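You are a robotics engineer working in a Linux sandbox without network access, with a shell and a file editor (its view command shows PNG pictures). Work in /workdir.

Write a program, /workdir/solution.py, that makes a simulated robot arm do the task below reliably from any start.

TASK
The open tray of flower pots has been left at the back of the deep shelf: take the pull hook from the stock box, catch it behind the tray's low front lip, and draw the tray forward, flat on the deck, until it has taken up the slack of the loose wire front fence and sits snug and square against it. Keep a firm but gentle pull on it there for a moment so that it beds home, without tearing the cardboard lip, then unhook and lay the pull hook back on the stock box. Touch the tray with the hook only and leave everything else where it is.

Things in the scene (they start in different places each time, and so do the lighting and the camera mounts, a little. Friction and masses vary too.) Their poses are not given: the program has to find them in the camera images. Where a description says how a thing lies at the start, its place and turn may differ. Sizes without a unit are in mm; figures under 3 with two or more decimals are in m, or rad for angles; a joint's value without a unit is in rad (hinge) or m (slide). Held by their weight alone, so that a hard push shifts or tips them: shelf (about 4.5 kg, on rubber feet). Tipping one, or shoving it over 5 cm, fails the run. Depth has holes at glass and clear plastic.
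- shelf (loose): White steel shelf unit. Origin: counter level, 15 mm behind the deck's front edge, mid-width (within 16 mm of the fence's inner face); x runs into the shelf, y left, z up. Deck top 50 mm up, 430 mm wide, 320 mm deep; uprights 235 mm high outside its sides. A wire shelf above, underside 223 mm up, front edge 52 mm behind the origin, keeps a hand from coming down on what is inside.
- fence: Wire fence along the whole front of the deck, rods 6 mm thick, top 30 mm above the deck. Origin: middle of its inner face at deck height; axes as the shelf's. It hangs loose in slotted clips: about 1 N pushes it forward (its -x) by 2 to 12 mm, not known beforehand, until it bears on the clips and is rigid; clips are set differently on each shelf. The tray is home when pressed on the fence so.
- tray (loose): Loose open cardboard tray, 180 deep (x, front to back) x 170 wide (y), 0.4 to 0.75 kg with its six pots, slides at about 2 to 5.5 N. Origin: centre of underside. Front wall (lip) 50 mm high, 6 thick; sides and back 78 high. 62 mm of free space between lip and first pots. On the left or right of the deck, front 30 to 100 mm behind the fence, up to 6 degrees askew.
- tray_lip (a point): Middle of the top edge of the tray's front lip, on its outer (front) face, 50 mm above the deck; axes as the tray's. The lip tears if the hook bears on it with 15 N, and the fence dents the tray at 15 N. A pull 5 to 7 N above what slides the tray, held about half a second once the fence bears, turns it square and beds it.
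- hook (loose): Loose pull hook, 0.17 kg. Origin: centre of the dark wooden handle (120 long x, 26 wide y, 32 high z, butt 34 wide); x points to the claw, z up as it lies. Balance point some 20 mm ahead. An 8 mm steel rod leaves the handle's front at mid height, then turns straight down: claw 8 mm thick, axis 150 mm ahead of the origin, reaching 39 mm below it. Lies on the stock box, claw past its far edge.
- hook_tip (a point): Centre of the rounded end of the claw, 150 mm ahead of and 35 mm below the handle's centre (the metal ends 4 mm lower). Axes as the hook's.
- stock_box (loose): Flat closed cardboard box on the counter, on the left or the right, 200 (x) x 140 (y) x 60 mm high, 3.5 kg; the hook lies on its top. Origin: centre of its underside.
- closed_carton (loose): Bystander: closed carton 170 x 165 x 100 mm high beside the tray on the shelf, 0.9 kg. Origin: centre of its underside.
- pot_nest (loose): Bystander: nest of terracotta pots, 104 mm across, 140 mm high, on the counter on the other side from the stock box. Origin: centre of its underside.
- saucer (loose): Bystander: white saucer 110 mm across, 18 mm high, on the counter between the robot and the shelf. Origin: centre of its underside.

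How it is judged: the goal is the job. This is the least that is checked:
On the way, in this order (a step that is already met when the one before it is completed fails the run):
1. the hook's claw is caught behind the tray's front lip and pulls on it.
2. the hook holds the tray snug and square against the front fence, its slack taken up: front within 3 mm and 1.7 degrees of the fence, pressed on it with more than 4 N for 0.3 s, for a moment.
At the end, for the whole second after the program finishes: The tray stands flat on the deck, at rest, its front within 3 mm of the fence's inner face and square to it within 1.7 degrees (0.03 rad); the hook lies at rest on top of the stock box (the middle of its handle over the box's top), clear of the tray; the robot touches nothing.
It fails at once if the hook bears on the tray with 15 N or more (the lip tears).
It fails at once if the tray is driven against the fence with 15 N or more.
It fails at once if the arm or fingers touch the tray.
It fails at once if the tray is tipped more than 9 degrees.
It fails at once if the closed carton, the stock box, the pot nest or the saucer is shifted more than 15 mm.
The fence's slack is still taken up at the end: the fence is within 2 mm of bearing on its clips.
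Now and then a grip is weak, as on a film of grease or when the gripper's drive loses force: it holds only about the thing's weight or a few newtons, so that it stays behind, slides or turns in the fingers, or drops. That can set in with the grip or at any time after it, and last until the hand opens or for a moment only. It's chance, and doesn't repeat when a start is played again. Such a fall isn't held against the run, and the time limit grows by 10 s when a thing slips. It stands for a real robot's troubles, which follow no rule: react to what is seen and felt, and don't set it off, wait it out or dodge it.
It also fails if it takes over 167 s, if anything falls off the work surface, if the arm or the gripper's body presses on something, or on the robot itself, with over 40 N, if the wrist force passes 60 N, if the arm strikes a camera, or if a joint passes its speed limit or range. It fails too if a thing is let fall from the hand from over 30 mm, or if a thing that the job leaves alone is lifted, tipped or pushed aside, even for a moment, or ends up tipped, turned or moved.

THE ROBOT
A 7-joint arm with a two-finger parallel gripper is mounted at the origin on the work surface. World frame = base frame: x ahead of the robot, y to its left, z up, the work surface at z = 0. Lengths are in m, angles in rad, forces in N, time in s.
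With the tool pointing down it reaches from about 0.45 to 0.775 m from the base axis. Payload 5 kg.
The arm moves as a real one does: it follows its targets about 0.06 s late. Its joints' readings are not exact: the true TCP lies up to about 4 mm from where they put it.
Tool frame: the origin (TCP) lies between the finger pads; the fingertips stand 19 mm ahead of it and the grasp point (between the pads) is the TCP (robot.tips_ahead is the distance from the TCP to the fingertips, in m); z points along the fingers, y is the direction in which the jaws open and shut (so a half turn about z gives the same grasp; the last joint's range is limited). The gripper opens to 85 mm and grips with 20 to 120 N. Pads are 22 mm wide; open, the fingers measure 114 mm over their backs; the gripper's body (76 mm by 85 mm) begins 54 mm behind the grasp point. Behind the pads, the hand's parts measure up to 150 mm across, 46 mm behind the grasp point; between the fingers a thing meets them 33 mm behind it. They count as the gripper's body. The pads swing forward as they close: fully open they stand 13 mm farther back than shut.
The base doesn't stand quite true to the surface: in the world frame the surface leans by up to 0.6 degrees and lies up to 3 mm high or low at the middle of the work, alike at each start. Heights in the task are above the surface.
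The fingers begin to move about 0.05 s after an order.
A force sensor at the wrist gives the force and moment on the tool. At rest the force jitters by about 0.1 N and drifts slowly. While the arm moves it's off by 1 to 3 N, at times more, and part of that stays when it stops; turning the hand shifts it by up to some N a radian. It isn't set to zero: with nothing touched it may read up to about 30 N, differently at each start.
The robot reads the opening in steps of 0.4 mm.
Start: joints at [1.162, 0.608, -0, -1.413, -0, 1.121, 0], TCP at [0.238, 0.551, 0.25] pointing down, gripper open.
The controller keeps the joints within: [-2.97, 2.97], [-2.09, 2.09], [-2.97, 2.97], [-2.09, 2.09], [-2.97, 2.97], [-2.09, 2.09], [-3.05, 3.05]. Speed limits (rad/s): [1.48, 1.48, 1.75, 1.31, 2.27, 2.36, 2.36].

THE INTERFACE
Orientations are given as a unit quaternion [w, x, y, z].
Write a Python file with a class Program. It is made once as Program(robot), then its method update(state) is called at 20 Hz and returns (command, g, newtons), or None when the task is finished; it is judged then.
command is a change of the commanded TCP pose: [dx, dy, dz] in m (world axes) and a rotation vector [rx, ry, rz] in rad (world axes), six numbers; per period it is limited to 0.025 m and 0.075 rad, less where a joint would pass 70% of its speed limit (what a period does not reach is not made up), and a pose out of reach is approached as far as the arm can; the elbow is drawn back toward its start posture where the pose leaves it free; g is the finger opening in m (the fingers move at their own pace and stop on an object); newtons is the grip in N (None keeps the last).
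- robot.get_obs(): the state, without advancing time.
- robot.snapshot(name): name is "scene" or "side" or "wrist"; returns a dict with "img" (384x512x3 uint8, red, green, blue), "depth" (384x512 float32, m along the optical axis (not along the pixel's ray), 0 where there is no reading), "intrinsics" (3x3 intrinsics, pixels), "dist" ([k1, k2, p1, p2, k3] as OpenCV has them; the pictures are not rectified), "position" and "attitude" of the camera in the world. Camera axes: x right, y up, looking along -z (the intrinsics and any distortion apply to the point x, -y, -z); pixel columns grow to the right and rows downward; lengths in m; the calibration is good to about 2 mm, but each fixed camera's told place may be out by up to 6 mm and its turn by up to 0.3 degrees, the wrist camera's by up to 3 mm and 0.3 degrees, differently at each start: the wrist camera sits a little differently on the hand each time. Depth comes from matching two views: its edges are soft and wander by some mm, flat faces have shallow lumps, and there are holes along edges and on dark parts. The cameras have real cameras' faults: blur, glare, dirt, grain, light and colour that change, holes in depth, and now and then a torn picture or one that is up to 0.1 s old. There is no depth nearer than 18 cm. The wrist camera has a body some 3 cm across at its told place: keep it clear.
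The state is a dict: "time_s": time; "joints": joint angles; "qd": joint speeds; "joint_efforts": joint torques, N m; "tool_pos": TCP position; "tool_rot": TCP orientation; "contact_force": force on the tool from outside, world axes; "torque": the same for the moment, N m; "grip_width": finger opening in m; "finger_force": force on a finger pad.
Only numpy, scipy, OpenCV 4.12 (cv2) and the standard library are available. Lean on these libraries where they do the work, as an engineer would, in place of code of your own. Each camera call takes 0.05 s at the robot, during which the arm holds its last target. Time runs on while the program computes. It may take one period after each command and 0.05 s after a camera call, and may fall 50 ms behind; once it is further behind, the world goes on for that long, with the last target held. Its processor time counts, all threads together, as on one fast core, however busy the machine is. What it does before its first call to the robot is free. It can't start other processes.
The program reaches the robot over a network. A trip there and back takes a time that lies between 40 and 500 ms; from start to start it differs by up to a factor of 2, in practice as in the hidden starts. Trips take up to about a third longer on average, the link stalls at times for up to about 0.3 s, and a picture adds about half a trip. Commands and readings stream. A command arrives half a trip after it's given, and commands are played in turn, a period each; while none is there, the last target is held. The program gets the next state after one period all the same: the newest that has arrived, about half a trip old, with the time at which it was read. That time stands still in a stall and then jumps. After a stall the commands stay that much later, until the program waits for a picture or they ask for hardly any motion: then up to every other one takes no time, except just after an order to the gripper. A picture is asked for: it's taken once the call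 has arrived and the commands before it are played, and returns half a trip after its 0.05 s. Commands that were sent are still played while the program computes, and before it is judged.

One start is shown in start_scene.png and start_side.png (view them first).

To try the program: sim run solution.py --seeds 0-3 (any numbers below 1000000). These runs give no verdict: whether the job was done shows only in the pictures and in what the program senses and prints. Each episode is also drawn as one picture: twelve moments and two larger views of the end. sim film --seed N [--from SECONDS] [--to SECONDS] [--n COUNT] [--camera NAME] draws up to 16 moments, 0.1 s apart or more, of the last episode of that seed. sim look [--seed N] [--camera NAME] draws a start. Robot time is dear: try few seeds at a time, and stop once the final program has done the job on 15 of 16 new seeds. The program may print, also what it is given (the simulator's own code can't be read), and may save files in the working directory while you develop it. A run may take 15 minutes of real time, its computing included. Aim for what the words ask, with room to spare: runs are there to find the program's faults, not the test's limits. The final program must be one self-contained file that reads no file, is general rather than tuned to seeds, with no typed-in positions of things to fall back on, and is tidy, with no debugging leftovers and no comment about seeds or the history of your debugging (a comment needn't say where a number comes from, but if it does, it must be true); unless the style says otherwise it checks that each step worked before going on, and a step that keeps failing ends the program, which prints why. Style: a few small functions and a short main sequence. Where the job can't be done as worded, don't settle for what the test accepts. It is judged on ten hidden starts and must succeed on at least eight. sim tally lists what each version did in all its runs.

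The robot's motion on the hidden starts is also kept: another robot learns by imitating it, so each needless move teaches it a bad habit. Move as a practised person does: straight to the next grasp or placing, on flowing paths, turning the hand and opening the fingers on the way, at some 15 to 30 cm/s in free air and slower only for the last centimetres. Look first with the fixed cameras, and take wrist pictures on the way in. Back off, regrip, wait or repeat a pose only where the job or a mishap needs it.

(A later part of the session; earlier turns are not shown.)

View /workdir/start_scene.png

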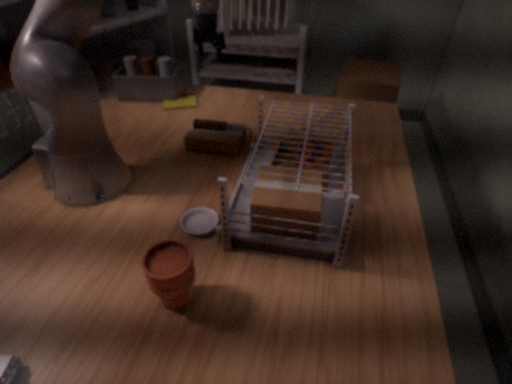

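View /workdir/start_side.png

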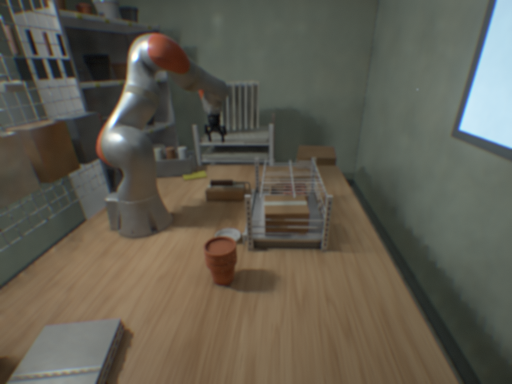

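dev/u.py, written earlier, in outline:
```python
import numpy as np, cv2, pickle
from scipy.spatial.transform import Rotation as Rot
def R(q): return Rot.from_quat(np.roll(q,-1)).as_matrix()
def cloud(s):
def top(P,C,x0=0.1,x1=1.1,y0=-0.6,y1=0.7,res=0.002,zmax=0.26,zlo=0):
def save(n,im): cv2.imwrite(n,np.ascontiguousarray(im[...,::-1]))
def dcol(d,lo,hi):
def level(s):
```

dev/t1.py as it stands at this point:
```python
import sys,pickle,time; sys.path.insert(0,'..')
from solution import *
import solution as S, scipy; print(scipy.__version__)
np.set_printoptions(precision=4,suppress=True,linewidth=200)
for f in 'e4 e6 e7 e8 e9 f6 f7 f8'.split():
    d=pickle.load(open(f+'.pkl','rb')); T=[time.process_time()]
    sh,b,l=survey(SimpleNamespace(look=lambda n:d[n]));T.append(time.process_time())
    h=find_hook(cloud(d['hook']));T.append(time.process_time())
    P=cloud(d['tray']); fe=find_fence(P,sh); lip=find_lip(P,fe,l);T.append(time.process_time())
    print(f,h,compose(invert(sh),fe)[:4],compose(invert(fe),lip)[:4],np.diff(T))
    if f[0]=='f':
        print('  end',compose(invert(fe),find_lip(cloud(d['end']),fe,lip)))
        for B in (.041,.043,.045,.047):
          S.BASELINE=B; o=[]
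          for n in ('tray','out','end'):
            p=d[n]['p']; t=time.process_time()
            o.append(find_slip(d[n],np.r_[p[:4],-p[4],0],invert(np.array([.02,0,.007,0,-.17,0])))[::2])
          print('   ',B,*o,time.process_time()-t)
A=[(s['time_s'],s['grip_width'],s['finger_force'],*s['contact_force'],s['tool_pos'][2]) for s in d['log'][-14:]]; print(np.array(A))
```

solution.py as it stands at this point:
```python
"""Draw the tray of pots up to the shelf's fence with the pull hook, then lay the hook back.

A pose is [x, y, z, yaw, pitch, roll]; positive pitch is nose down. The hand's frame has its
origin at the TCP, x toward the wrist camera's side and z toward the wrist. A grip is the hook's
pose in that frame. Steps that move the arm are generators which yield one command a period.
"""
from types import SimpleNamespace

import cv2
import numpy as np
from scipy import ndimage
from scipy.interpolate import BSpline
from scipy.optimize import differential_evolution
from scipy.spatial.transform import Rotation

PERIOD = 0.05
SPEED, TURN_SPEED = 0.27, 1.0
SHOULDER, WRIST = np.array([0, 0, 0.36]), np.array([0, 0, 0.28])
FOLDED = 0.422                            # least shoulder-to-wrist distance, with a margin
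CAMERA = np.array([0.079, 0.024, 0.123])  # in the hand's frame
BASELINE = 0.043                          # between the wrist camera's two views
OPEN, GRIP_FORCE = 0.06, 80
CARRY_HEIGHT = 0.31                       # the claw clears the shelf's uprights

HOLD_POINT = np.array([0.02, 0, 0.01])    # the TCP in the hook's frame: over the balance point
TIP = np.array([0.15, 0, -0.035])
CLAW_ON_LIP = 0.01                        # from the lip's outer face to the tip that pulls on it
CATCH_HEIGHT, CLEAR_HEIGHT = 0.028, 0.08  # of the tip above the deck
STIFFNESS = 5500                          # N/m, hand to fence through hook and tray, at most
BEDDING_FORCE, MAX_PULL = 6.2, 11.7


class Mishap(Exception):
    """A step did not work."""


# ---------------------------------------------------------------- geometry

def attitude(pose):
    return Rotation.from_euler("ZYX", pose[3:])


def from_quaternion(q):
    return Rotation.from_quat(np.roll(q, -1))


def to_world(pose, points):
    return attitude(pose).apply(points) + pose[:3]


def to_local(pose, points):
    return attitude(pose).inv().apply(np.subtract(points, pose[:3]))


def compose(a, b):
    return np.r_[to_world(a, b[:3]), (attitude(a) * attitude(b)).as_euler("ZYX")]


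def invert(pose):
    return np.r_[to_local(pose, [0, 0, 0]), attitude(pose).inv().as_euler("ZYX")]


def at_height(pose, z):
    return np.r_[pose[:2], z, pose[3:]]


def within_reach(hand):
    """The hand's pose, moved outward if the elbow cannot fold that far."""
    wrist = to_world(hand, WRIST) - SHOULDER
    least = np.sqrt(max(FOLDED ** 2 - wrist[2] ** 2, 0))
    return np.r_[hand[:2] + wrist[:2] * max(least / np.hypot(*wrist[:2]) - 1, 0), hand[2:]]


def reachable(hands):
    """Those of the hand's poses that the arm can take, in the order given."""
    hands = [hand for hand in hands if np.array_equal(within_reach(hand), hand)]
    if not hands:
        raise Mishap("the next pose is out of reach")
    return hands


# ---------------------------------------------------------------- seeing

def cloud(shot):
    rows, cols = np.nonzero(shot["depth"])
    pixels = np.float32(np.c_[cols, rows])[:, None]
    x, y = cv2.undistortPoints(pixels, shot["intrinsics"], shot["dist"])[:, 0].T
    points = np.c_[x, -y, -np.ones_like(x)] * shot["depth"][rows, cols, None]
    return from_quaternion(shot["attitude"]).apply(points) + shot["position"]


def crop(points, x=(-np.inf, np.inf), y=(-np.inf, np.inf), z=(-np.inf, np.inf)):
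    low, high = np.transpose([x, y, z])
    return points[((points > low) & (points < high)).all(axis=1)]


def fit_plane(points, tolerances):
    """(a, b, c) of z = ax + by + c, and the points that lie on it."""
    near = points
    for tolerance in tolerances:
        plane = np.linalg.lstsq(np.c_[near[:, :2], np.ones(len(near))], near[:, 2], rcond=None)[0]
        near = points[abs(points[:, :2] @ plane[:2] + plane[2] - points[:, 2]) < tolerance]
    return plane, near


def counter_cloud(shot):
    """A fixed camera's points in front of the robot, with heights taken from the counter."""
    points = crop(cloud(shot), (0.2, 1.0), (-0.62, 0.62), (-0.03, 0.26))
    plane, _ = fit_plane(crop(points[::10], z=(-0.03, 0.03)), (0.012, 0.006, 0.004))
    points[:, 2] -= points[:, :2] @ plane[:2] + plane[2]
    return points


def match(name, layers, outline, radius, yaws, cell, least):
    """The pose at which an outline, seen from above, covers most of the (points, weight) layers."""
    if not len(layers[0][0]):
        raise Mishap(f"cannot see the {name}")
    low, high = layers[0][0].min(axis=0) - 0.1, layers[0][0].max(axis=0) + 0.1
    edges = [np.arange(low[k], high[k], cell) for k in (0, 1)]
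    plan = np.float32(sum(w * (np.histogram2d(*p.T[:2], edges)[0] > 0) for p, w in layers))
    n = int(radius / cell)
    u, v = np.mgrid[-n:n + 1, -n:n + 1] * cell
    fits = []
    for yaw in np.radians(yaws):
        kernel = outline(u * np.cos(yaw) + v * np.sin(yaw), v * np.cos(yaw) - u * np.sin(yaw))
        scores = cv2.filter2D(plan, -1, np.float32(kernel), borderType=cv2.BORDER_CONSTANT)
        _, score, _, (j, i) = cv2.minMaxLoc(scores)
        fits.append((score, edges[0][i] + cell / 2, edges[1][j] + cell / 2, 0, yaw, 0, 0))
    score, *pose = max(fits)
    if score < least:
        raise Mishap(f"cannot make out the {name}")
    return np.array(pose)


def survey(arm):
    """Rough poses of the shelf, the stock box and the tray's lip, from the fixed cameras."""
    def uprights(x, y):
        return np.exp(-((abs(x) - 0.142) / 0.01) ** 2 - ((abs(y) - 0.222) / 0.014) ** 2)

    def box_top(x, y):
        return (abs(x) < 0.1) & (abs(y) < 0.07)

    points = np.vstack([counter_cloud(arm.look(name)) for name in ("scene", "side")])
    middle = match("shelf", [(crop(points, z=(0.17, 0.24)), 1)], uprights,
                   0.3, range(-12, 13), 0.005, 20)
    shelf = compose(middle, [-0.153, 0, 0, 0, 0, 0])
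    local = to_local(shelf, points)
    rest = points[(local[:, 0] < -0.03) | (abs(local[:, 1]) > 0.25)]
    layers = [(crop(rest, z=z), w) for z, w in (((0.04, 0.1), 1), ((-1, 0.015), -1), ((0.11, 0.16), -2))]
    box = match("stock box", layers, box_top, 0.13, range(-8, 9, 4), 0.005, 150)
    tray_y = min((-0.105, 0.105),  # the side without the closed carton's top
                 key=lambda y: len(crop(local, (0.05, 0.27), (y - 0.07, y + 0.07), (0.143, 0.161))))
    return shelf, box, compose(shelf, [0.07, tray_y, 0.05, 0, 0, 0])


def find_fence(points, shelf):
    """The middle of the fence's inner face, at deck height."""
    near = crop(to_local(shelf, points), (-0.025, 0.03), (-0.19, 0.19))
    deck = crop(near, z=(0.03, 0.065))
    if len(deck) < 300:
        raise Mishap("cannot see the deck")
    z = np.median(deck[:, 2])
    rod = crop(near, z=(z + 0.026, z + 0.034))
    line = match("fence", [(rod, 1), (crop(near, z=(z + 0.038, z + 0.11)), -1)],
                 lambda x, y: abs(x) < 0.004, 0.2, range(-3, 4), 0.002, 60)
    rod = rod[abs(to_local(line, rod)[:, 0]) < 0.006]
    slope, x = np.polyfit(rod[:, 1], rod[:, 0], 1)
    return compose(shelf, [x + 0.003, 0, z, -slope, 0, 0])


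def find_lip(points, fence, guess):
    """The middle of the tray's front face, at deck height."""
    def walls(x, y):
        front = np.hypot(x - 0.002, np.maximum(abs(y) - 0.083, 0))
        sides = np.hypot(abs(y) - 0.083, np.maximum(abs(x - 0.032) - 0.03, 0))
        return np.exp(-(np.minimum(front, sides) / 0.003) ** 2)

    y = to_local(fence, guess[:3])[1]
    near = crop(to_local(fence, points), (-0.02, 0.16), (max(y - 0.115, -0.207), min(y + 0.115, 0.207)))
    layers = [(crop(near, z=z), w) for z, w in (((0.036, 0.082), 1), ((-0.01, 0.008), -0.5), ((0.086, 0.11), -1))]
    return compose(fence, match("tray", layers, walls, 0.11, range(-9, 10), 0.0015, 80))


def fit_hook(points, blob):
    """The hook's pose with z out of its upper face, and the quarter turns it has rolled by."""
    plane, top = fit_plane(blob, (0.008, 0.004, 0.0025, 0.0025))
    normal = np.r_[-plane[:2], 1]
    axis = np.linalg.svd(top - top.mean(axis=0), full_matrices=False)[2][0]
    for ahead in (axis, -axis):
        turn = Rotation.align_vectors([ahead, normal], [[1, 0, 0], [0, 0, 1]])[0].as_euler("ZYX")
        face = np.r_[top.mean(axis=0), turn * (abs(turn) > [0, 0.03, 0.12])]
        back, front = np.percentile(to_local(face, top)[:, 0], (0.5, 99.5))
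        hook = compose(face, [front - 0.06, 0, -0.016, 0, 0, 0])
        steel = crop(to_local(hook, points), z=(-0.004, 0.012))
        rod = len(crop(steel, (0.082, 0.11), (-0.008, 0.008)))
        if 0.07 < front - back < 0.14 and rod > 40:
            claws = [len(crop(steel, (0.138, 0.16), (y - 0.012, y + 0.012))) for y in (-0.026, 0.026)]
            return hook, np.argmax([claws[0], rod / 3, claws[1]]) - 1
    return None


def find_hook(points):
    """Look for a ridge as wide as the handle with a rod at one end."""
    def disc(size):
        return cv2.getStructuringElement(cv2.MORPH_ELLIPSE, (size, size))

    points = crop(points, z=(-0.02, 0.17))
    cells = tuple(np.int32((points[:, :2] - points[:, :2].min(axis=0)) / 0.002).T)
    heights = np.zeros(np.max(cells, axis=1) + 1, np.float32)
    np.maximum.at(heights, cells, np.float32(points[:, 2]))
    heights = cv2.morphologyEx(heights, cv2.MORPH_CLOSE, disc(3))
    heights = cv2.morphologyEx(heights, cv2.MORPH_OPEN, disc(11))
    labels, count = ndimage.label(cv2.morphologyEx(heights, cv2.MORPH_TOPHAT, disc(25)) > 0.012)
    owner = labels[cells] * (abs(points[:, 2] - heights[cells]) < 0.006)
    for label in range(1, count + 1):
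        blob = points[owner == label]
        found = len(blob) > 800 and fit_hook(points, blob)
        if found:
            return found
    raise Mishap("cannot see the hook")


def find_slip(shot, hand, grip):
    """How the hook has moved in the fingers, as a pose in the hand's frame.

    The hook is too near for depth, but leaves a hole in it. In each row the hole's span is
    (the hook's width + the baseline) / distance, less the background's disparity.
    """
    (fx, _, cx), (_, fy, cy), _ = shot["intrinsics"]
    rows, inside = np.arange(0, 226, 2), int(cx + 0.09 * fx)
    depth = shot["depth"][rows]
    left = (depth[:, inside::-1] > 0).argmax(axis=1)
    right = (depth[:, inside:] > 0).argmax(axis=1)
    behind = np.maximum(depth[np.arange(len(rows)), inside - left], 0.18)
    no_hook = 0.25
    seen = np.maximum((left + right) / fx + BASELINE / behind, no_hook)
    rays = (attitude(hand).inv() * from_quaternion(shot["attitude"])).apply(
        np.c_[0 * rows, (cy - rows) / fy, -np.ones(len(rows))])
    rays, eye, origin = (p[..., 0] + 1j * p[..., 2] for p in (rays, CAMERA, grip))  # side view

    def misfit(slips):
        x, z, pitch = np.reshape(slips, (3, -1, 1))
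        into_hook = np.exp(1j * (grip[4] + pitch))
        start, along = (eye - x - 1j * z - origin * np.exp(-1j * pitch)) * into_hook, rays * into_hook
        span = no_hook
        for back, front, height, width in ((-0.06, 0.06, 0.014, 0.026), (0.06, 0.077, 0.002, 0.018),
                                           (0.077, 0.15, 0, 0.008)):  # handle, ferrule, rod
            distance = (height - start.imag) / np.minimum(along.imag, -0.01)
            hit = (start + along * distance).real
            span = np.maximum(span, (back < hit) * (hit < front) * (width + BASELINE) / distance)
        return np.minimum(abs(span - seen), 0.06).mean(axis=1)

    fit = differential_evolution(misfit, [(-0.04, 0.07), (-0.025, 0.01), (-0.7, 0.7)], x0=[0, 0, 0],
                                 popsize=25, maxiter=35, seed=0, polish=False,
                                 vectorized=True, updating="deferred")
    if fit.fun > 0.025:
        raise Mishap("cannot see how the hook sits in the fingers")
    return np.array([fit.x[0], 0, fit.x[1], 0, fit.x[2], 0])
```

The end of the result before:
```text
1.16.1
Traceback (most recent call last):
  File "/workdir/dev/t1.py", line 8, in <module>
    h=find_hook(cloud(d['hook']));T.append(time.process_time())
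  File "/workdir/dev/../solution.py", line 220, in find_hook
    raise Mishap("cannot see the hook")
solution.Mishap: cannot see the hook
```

```bash
cd /workdir/dev; cat > t2.py <<'E'
import sys,pickle,time; sys.path.insert(0,'..')
src=open('../solution.py').read()
src=src.replace("    owner = ","    cv2.imwrite('a.png',cv2.resize(np.uint8(np.hstack([heights*2000,labels*60])),None,fx=3,fy=3,interpolation=0))\n    owner = ").replace("        if 0.07 <","        print(len(blob),len(top),hook,front-back,rod)\n        if 0.07 <")
exec(src)
d=pickle.load(open('e4.pkl','rb')); print(find_hook(cloud(d['hook'])))
E
python3 t2.py 2>&1 | head -20
```

View /workdir/dev/a.png

```text
10367 2380 [0.40728625 0.30565081 0.05065764 2.97417444 0.25150455 0.34931935] 0.15664581110592085 0
10367 2380 [ 0.4422829   0.29973637  0.05977737 -0.16741821 -0.25150455 -0.34931935] 0.1566458111059209 0
Traceback (most recent call last):
  File "/workdir/dev/t2.py", line 5, in <module>
    d=pickle.load(open('e4.pkl','rb')); print(find_hook(cloud(d['hook'])))
                                              ~~~~~~~~~^^^^^^^^^^^^^^^^^^
  File "<string>", line 222, in find_hook
Mishap: cannot see the hook
```

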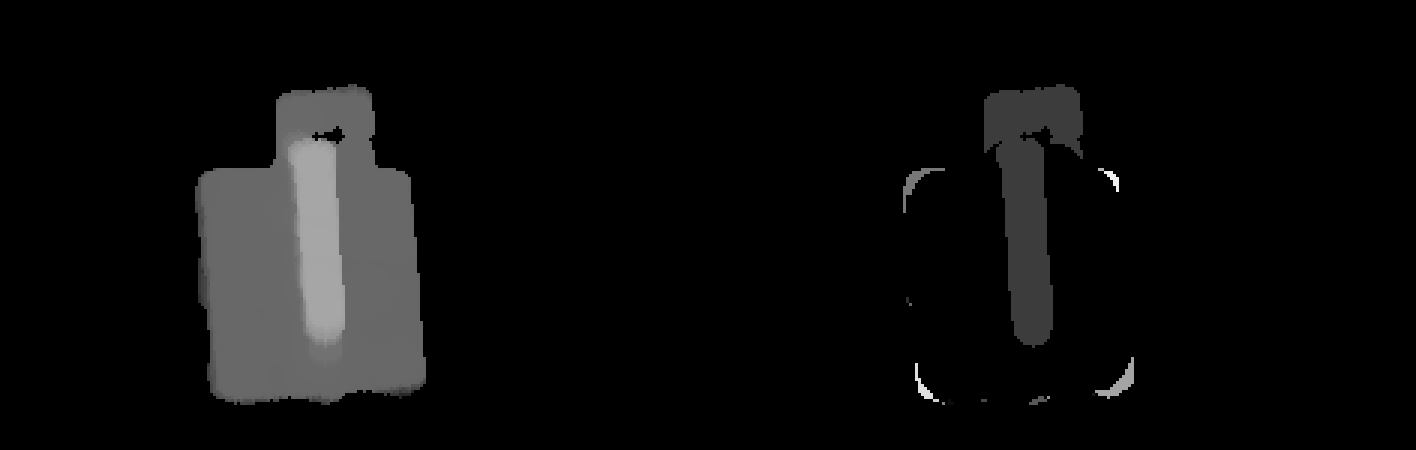

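```bash
cd /workdir; python3 - <<'E'
s=open('solution.py').read()
a=s.index('def find_hook'); b=s.index('def find_slip')
s=s[:a]+'''def find_hook(points):
    """Look for a smooth patch of the handle's size with a rod at one end."""
    points = crop(points, z=(-0.02, 0.17))
    cells = tuple(np.int32((points[:, :2] - points[:, :2].min(axis=0)) / 0.002).T)
    heights = np.full(np.max(cells, axis=1) + 1, -1.0)
    np.maximum.at(heights, cells, points[:, 2])
    heights = np.where(heights > -1, heights, ndimage.grey_closing(heights, 5))
    smooth = ndimage.morphological_gradient(heights, 3) < 0.0045
    labels, _ = ndimage.label(ndimage.binary_opening(smooth, iterations=3))
    areas = np.bincount(labels.ravel()) * 0.002 ** 2
    for label in np.flatnonzero((areas > 0.001) & (areas < 0.005)):
        patch = points[ndimage.binary_dilation(labels == label)[cells]]
        found = len(patch) > 500 and fit_hook(points, patch)
        if found:
            return found
    raise Mishap("cannot see the hook")


'''+s[b:]
s=s.replace('blob','patch')
open('solution.py','w').write(s)
E
cd dev; OMP_NUM_THREADS=1 python3 t1.py
```

```text
1.16.1
e4 (array([0.4425, 0.2972, 0.067 , 0.0828, 0.    , 0.    ]), np.int64(0)) [ 0.0094  0.      0.0414 -0.0052] [ 0.0842 -0.1043  0.     -0.0524] [0.1528 0.0581 0.1444]
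e6 (array([0.368 , 0.4094, 0.0714, 0.005 , 0.    , 0.    ]), np.int64(0)) [ 0.0028  0.      0.0465 -0.0045] [ 0.0688  0.1072  0.     -0.0349] [0.169  0.0492 0.133 ]
e7 (array([ 0.3371,  0.3187,  0.07  , -0.0527,  0.    ,  0.    ]), np.int64(0)) [0.0077 0.     0.0442 0.0038] [ 0.0801 -0.118   0.      0.0698] [0.1299 0.0404 0.1251]
e8 (array([ 0.3878,  0.4043,  0.0703, -0.186 ,  0.    ,  0.    ]), np.int64(0)) [ 0.0009 -0.      0.0453 -0.0072] [ 0.0595  0.1073  0.     -0.0175] [0.1374 0.042  0.1247]
e9 (array([0.3412, 0.287 , 0.0699, 0.081 , 0.    , 0.    ]), np.int64(0)) [ 0.0073  0.      0.045  -0.0073] [0.0664 0.0924 0.     0.0873] [0.1304 0.0406 0.1359]
f6 (array([0.368 , 0.4094, 0.0714, 0.005 , 0.    , 0.    ]), np.int64(0)) [ 0.0024  0.      0.0463 -0.0084] [ 0.0676  0.1079  0.     -0.0349] [0.148  0.0396 0.1251]
  end [0.072  0.1086 0.     0.0175 0.     0.    ]
    0.041 [ 0.0057  0.0052 -0.258 ] [ 0.0026  0.0069 -0.1689] [ 0.0026  0.0055 -0.2529] 0.0254179790000002
    0.043 [ 0.0052  0.0034 -0.2339] [ 0.0022  0.0052 -0.1506] [ 0.0021  0.0041 -0.2245] 0.020120675999999893
    0.045 [ 0.0048  0.0027 -0.1955] [ 0.0019  0.0033 -0.1353] [ 0.0018  0.0025 -0.1975] 0.019090634999999967
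    0.047 [ 0.0047  0.0002 -0.1832] [ 0.0017  0.0014 -0.1223] [ 0.0013  0.0007 -0.1767] 0.01900070499999984
f7 (array([ 0.3371,  0.3186,  0.0701, -0.0567,  0.    ,  0.    ]), np.int64(0)) [0.008  0.     0.0447 0.0024] [ 0.0792 -0.1201  0.      0.0698] [0.1313 0.0387 0.1157]
  end [-0.0054 -0.1188  0.      0.      0.      0.    ]
    0.041 [ 0.0033  0.0041 -0.3024] [ 0.0026  0.007  -0.1599] [ 0.0041  0.0089 -0.1566] 0.02048583500000012
    0.043 [ 0.0032  0.0078 -0.1304] [ 0.0022  0.0054 -0.1407] [ 0.0024  0.0061 -0.1772] 0.02690201099999978
    0.045 [ 0.002   0.0043 -0.1554] [ 0.0019  0.0037 -0.122 ] [ 0.002   0.0043 -0.156 ] 0.02107582699999977
    0.047 [ 0.0018  0.0025 -0.1321] [ 0.0018  0.002  -0.1064] [ 0.0016  0.0024 -0.1374] 0.020905205999999676
f8 (array([ 0.3878,  0.4043,  0.0703, -0.186 ,  0.    ,  0.    ]), np.int64(0)) [ 0.0001  0.      0.0456 -0.008 ] [ 0.0582  0.1055  0.     -0.0349] [0.1377 0.043  0.12  ]
  end [-0.0084  0.1066  0.      0.      0.      0.    ]
    0.041 [ 0.004  0.006 -0.23 ] [ 0.0025  0.0064 -0.168 ] [ 0.0037  0.0053 -0.252 ] 0.020122984999999982
    0.043 [ 0.0035  0.0056 -0.1829] [ 0.0022  0.0047 -0.1503] [ 0.0022  0.0038 -0.2246] 0.018991523999999593
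    0.045 [ 0.0031  0.0026 -0.1783] [ 0.0019  0.0029 -0.1351] [ 0.0019  0.0031 -0.1729] 0.01819944399999951
    0.047 [ 0.0028  0.0013 -0.1489] [ 0.0016  0.0011 -0.1222] [ 0.0017  0.0017 -0.1537] 0.020211946000000758
[[ 40.75     0.0249  79.0563   0.9773   2.5429   5.17     0.1041]
 [ 40.8      0.0249  79.0566   0.7305   1.3064   5.3139   0.0982]
 [ 40.8917   0.0249  79.0565  -0.3071   2.2993   5.9004   0.0892]
 [ 40.9417   0.0249  79.056   -0.9382   1.8727   4.7192   0.0852]
 [ 40.975    0.0249  79.0566  -0.0872   2.228    5.537    0.083 ]
 [ 41.025    0.0249  79.0567  -0.4837   1.9489   5.3633   0.0804]
 [ 41.075    0.0249  79.0573  -1.1343   1.9245   5.8492   0.0786]
 [ 41.125    0.0249  83.8378 -10.3738  -3.7998  41.3773   0.0779]
 [ 41.1583   0.0249  82.9918  -7.9069  -3.2522  31.8417   0.0779]
 [ 41.2083   0.0249  82.3712  -6.6159  -1.9188  27.712    0.0779]
 [ 41.2583   0.0249  82.1936  -6.3514  -1.6585  26.3378   0.0779]
 [ 41.3083   0.0252  45.3012   0.4486   3.9096   7.5077   0.0779]
 [ 41.3083   0.0252  45.3012   0.4486   3.9096   7.5077   0.0779]
 [ 41.3167   0.026    2.4543  -0.2703   2.4345   6.4141   0.0779]]
```

```bash
cd /workdir/dev; cat > t2.py <<'E'
import sys,pickle,time; sys.path.insert(0,'..')
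from solution import *
import u, plot
ims=[];t=[]
for f in 'f6 f7 f8'.split():
    d=pickle.load(open(f+'.pkl','rb')); ys=[];rs=[]
    for n in ('tray','out','end'):
        shot=d[n]
        (fx, _, cx), (_, fy, cy), _ = shot["intrinsics"]
        rows, inside = np.arange(0, 226, 2), int(cx + 0.09 * fx)
        depth = shot["depth"][rows]
        left = (depth[:, inside::-1] > 0).argmax(axis=1)
        right = (depth[:, inside:] > 0).argmax(axis=1)
        behind = np.maximum(depth[np.arange(len(rows)), inside - left], 0.18)
        ys.append(left+fx*.05/behind); rs.append(right)
    sh=np.r_[d['sh'][:2],0,d['sh'][2],0,0]
    im=[u.top(L:=to_local(sh,cloud(d[n])),np.uint8(L*0),x0=-.05,x1=.2,y0=d['ty']-.15,y1=d['ty']+.1505,res=.001,zmax=.16,zlo=.04)[1][:250,:300] for n in ('tray','end')]
    ims.append(np.hstack([plot.plot(rows/10,ys,90,180,w=500,h=375,step=10),plot.plot(rows/10,rs,30,100,w=500,h=375,step=10)]+[cv2.resize(i,(450,375),interpolation=0) for i in im]))
u.save('a.png',np.vstack(ims))
E
python3 t2.py
```

View /workdir/dev/a.png

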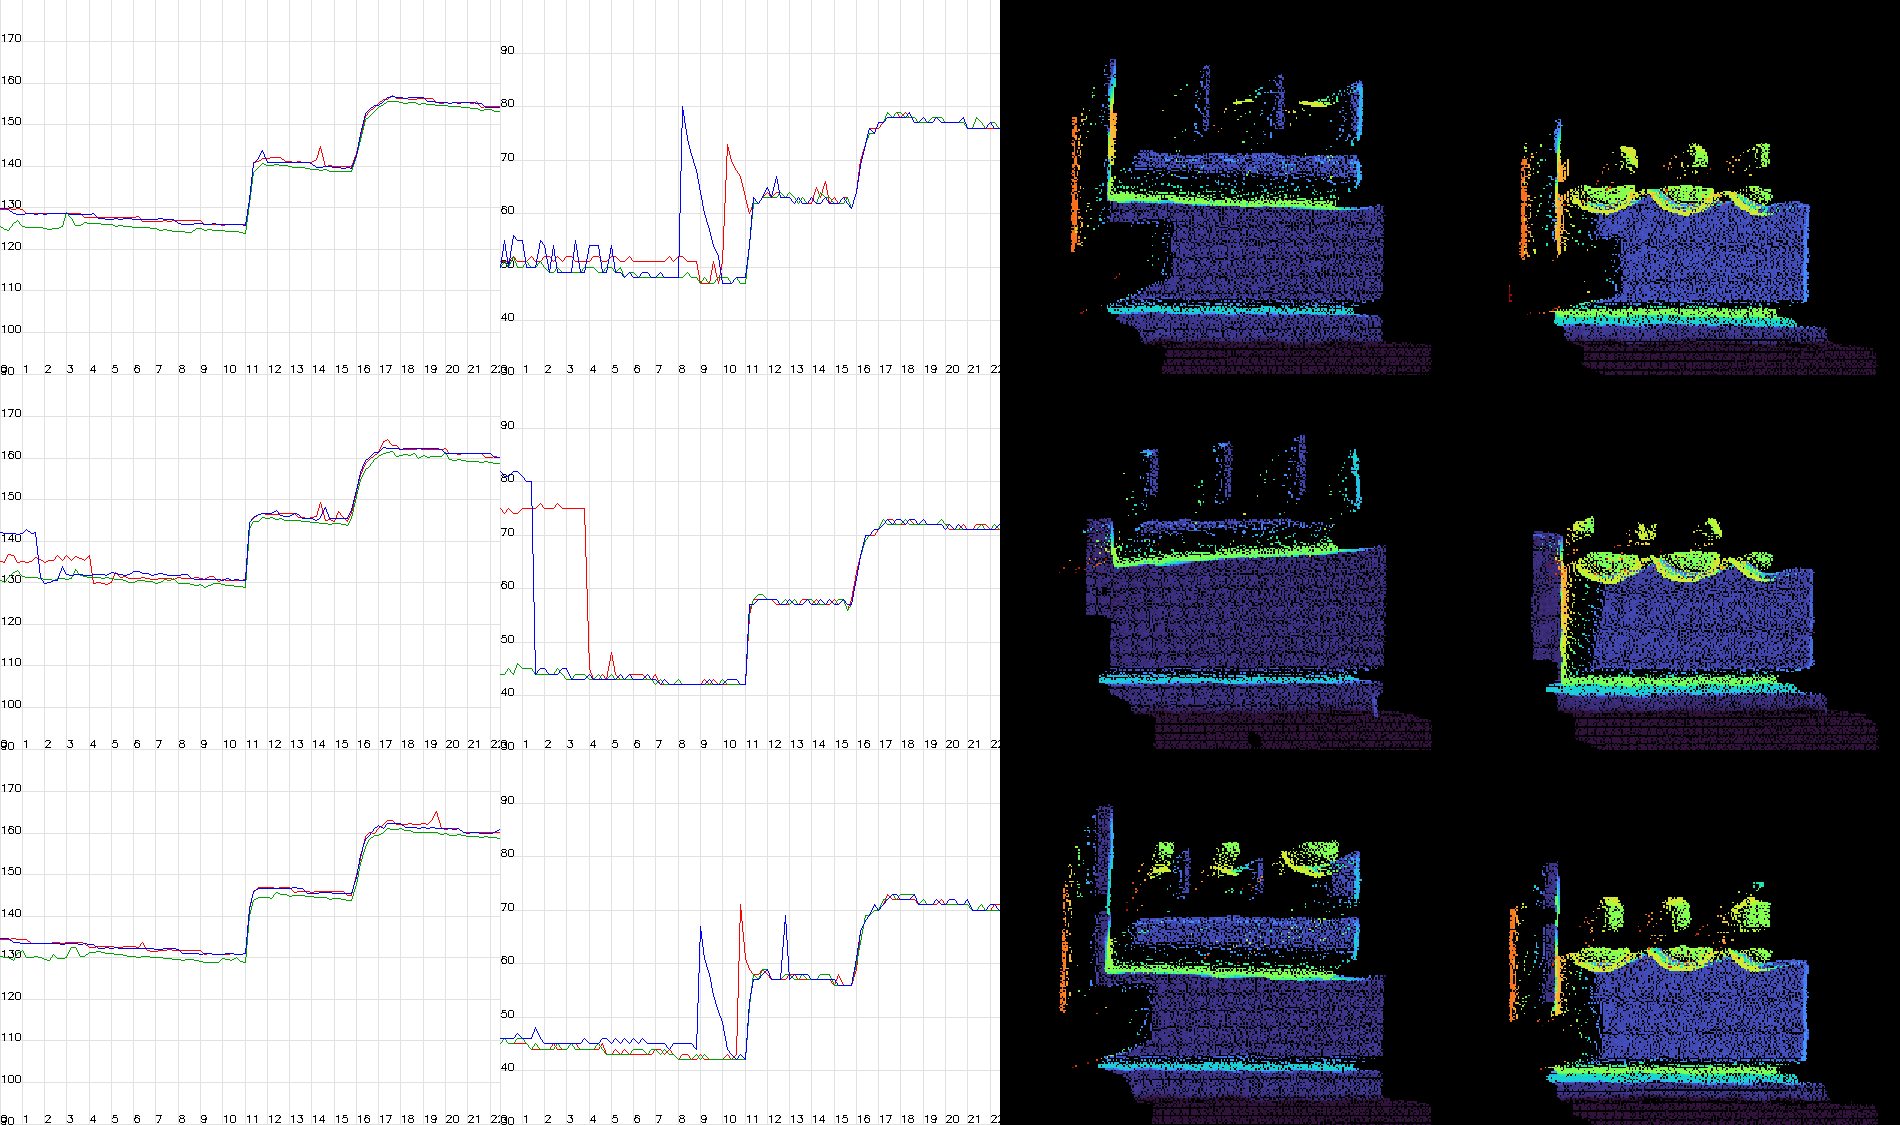

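```bash
cd /workdir; python3 - <<'E'
s=open('solution.py').read()
a=s.index('def find_slip')
s=s[:a]+'''def find_slip(shot, hand, grip):
    """How the hook has moved in the fingers, as a pose in the hand's frame.

    The hook is too near for depth, but leaves a hole in it: the hole's right edge is the hook's
    outline in this view, and its left edge the hook's outline in the camera's second view.
    """
    (fx, _, cx), (_, fy, cy), _ = shot["intrinsics"]
    rows, inside = np.arange(0, 226, 2), int(cx + 0.09 * fx)
    depth = shot["depth"][rows]
    left = inside - (depth[:, inside::-1] > 0).argmax(axis=1)
    right = inside + (depth[:, inside:] > 0).argmax(axis=1)
    behind = np.maximum(shot["depth"][rows, left], 0.18)
    hole, left, right = right - left > 40, (left - cx) / fx - BASELINE / behind, (right - cx) / fx
    rays = (attitude(hand).inv() * from_quaternion(shot["attitude"])).apply(
        np.c_[0 * rows, (cy - rows) / fy, -np.ones(len(rows))])
    rays, eye, origin = (p[..., 0] + 1j * p[..., 2] for p in (rays, CAMERA, grip))  # side view

    def misfit(trials):
        x, y, z, pitch = np.reshape(trials, (4, -1, 1))
        into_hook = np.exp(1j * (grip[4] + pitch))
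        start, along = (eye - x - 1j * z - origin * np.exp(-1j * pitch)) * into_hook, rays * into_hook
        error = hole * 0.045
        for back, front, height, half in ((0.077, 0.15, 0, 0.004), (0.06, 0.077, 0, 0.009),
                                          (-0.06, 0.059, 0.011, 0.0125)):  # rod, ferrule, handle
            distance = (height - start.imag) / np.minimum(along.imag, -0.01)
            hit = (start + along * distance).real
            error = np.where((back < hit) & (hit < front),
                             np.minimum(abs((CAMERA[1] - y - half - BASELINE) / distance - left), 0.03)
                             + np.minimum(abs((CAMERA[1] - y + half) / distance - right), 0.015), error)
        return error.mean(axis=1)

    fit = differential_evolution(misfit, [(-0.04, 0.07), (-0.005, 0.005), (-0.025, 0.012), (-0.8, 0.8)],
                                 x0=np.zeros(4), popsize=30, maxiter=60, seed=0, polish=False,
                                 vectorized=True, updating="deferred")
    print(fit.x, fit.fun, fit.nit)
    if fit.fun > 0.018:
        raise Mishap("cannot see how the hook sits in the fingers")
    return np.array([fit.x[0], 0, fit.x[2], 0, fit.x[3], 0])
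'''
s=s.replace("BASELINE = 0.043","BASELINE = 0.055")
s=s.replace("        return np.exp(-(np.minimum(front, sides) / 0.003) ** 2)","        free = (abs(x - 0.02) < 0.01) & (abs(y) < 0.07)\n        return np.exp(-(np.minimum(front, sides) / 0.003) ** 2) - 0.25 * free")
open('solution.py','w').write(s)
E
cd dev; sed -i 's/(.041,.043,.045,.047)/(.054,.055)/; /^A=/d' t1.py; OMP_NUM_THREADS=1 python3 t1.py
```

```text
1.16.1
e4 (array([0.4425, 0.2972, 0.067 , 0.0828, 0.    , 0.    ]), np.int64(0)) [ 0.0094  0.      0.0414 -0.0052] [ 0.0842 -0.1043  0.     -0.0524] [0.1279 0.0395 0.097 ]
e6 (array([0.368 , 0.4094, 0.0714, 0.005 , 0.    , 0.    ]), np.int64(0)) [ 0.0028  0.      0.0465 -0.0045] [ 0.0688  0.1072  0.     -0.0349] [0.123  0.0366 0.1035]
e7 (array([ 0.3371,  0.3187,  0.07  , -0.0527,  0.    ,  0.    ]), np.int64(0)) [0.0077 0.     0.0442 0.0038] [ 0.0801 -0.118   0.      0.0698] [0.1027 0.0323 0.0963]
e8 (array([ 0.3878,  0.4043,  0.0703, -0.186 ,  0.    ,  0.    ]), np.int64(0)) [ 0.0009 -0.      0.0453 -0.0072] [ 0.0595  0.1073  0.     -0.0175] [0.1127 0.0332 0.0969]
e9 (array([0.3412, 0.287 , 0.0699, 0.081 , 0.    , 0.    ]), np.int64(0)) [ 0.0073  0.      0.045  -0.0073] [0.0664 0.0924 0.     0.0873] [0.1014 0.0305 0.0968]
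f6 (array([0.368 , 0.4094, 0.0714, 0.005 , 0.    , 0.    ]), np.int64(0)) [ 0.0024  0.      0.0463 -0.0084] [ 0.0691  0.1079  0.     -0.0349] [0.1122 0.0304 0.0925]
  end [-0.006   0.1056  0.     -0.      0.      0.    ]
[ 0.0022 -0.0012  0.0019 -0.0087] 0.006806221269790204 42
[ 0.002  -0.001   0.0021  0.0128] 0.005556592881951972 38
[ 0.002  -0.0009  0.002   0.0069] 0.007507920772868986 42
    0.054 [ 0.0022  0.0019 -0.0087] [0.002  0.0021 0.0128] [0.002  0.002  0.0069] 0.04558064500000025
[ 0.0017 -0.0015  0.0012  0.0011] 0.006766631289430974 36
[ 0.0023 -0.0013  0.0011  0.0166] 0.005390403348894915 60
[ 0.0022 -0.0013  0.0013  0.0203] 0.007374843898160421 48
    0.055 [0.0017 0.0012 0.0011] [0.0023 0.0011 0.0166] [0.0022 0.0013 0.0203] 0.05150041000000005
f7 (array([ 0.3371,  0.3186,  0.0701, -0.0567,  0.    ,  0.    ]), np.int64(0)) [0.008  0.     0.0447 0.0024] [ 0.0792 -0.1201  0.      0.0698] [0.1092 0.0326 0.0935]
  end [-0.0054 -0.1188  0.      0.      0.      0.    ]
[ 0.0021  0.0009  0.0018 -0.0078] 0.009723062909466071 37
[0.0026 0.0009 0.0023 0.0215] 0.005101196804937833 60
[0.0023 0.0009 0.0023 0.0111] 0.008298045341700387 40
    0.054 [ 0.0021  0.0018 -0.0078] [0.0026 0.0023 0.0215] [0.0023 0.0023 0.0111] 0.042499512999999656
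[ 0.0019  0.0006  0.0006 -0.0026] 0.009980174504561479 34
[0.0023 0.0007 0.0013 0.0212] 0.00521748390207499 49
[0.0022 0.0007 0.0012 0.017 ] 0.008291608161467238 42
    0.055 [ 0.0019  0.0006 -0.0026] [0.0023 0.0013 0.0212] [0.0022 0.0012 0.017 ] 0.044703614000000336
f8 (array([ 0.3878,  0.4043,  0.0703, -0.186 ,  0.    ,  0.    ]), np.int64(0)) [ 0.0001  0.      0.0456 -0.008 ] [ 0.0597  0.1055  0.     -0.0175] [0.1117 0.0323 0.0914]
  end [-0.0084  0.1066  0.      0.      0.      0.    ]
[0.0019 0.0009 0.0028 0.0243] 0.005440996660024631 39
[0.0022 0.0008 0.0016 0.0106] 0.0054404084050281055 33
[0.0023 0.0007 0.0021 0.002 ] 0.006243954197596905 35
    0.054 [0.0019 0.0028 0.0243] [0.0022 0.0016 0.0106] [0.0023 0.0021 0.002 ] 0.03689241799999987
[0.0022 0.0006 0.0012 0.0235] 0.005289881246800289 43
[0.0021 0.0006 0.0007 0.0158] 0.005200804422475927 60
[0.0023 0.0004 0.0016 0.0195] 0.00609487064588196 35
    0.055 [0.0022 0.0012 0.0235] [0.0021 0.0007 0.0158] [0.0023 0.0016 0.0195] 0.036665978000000266
```

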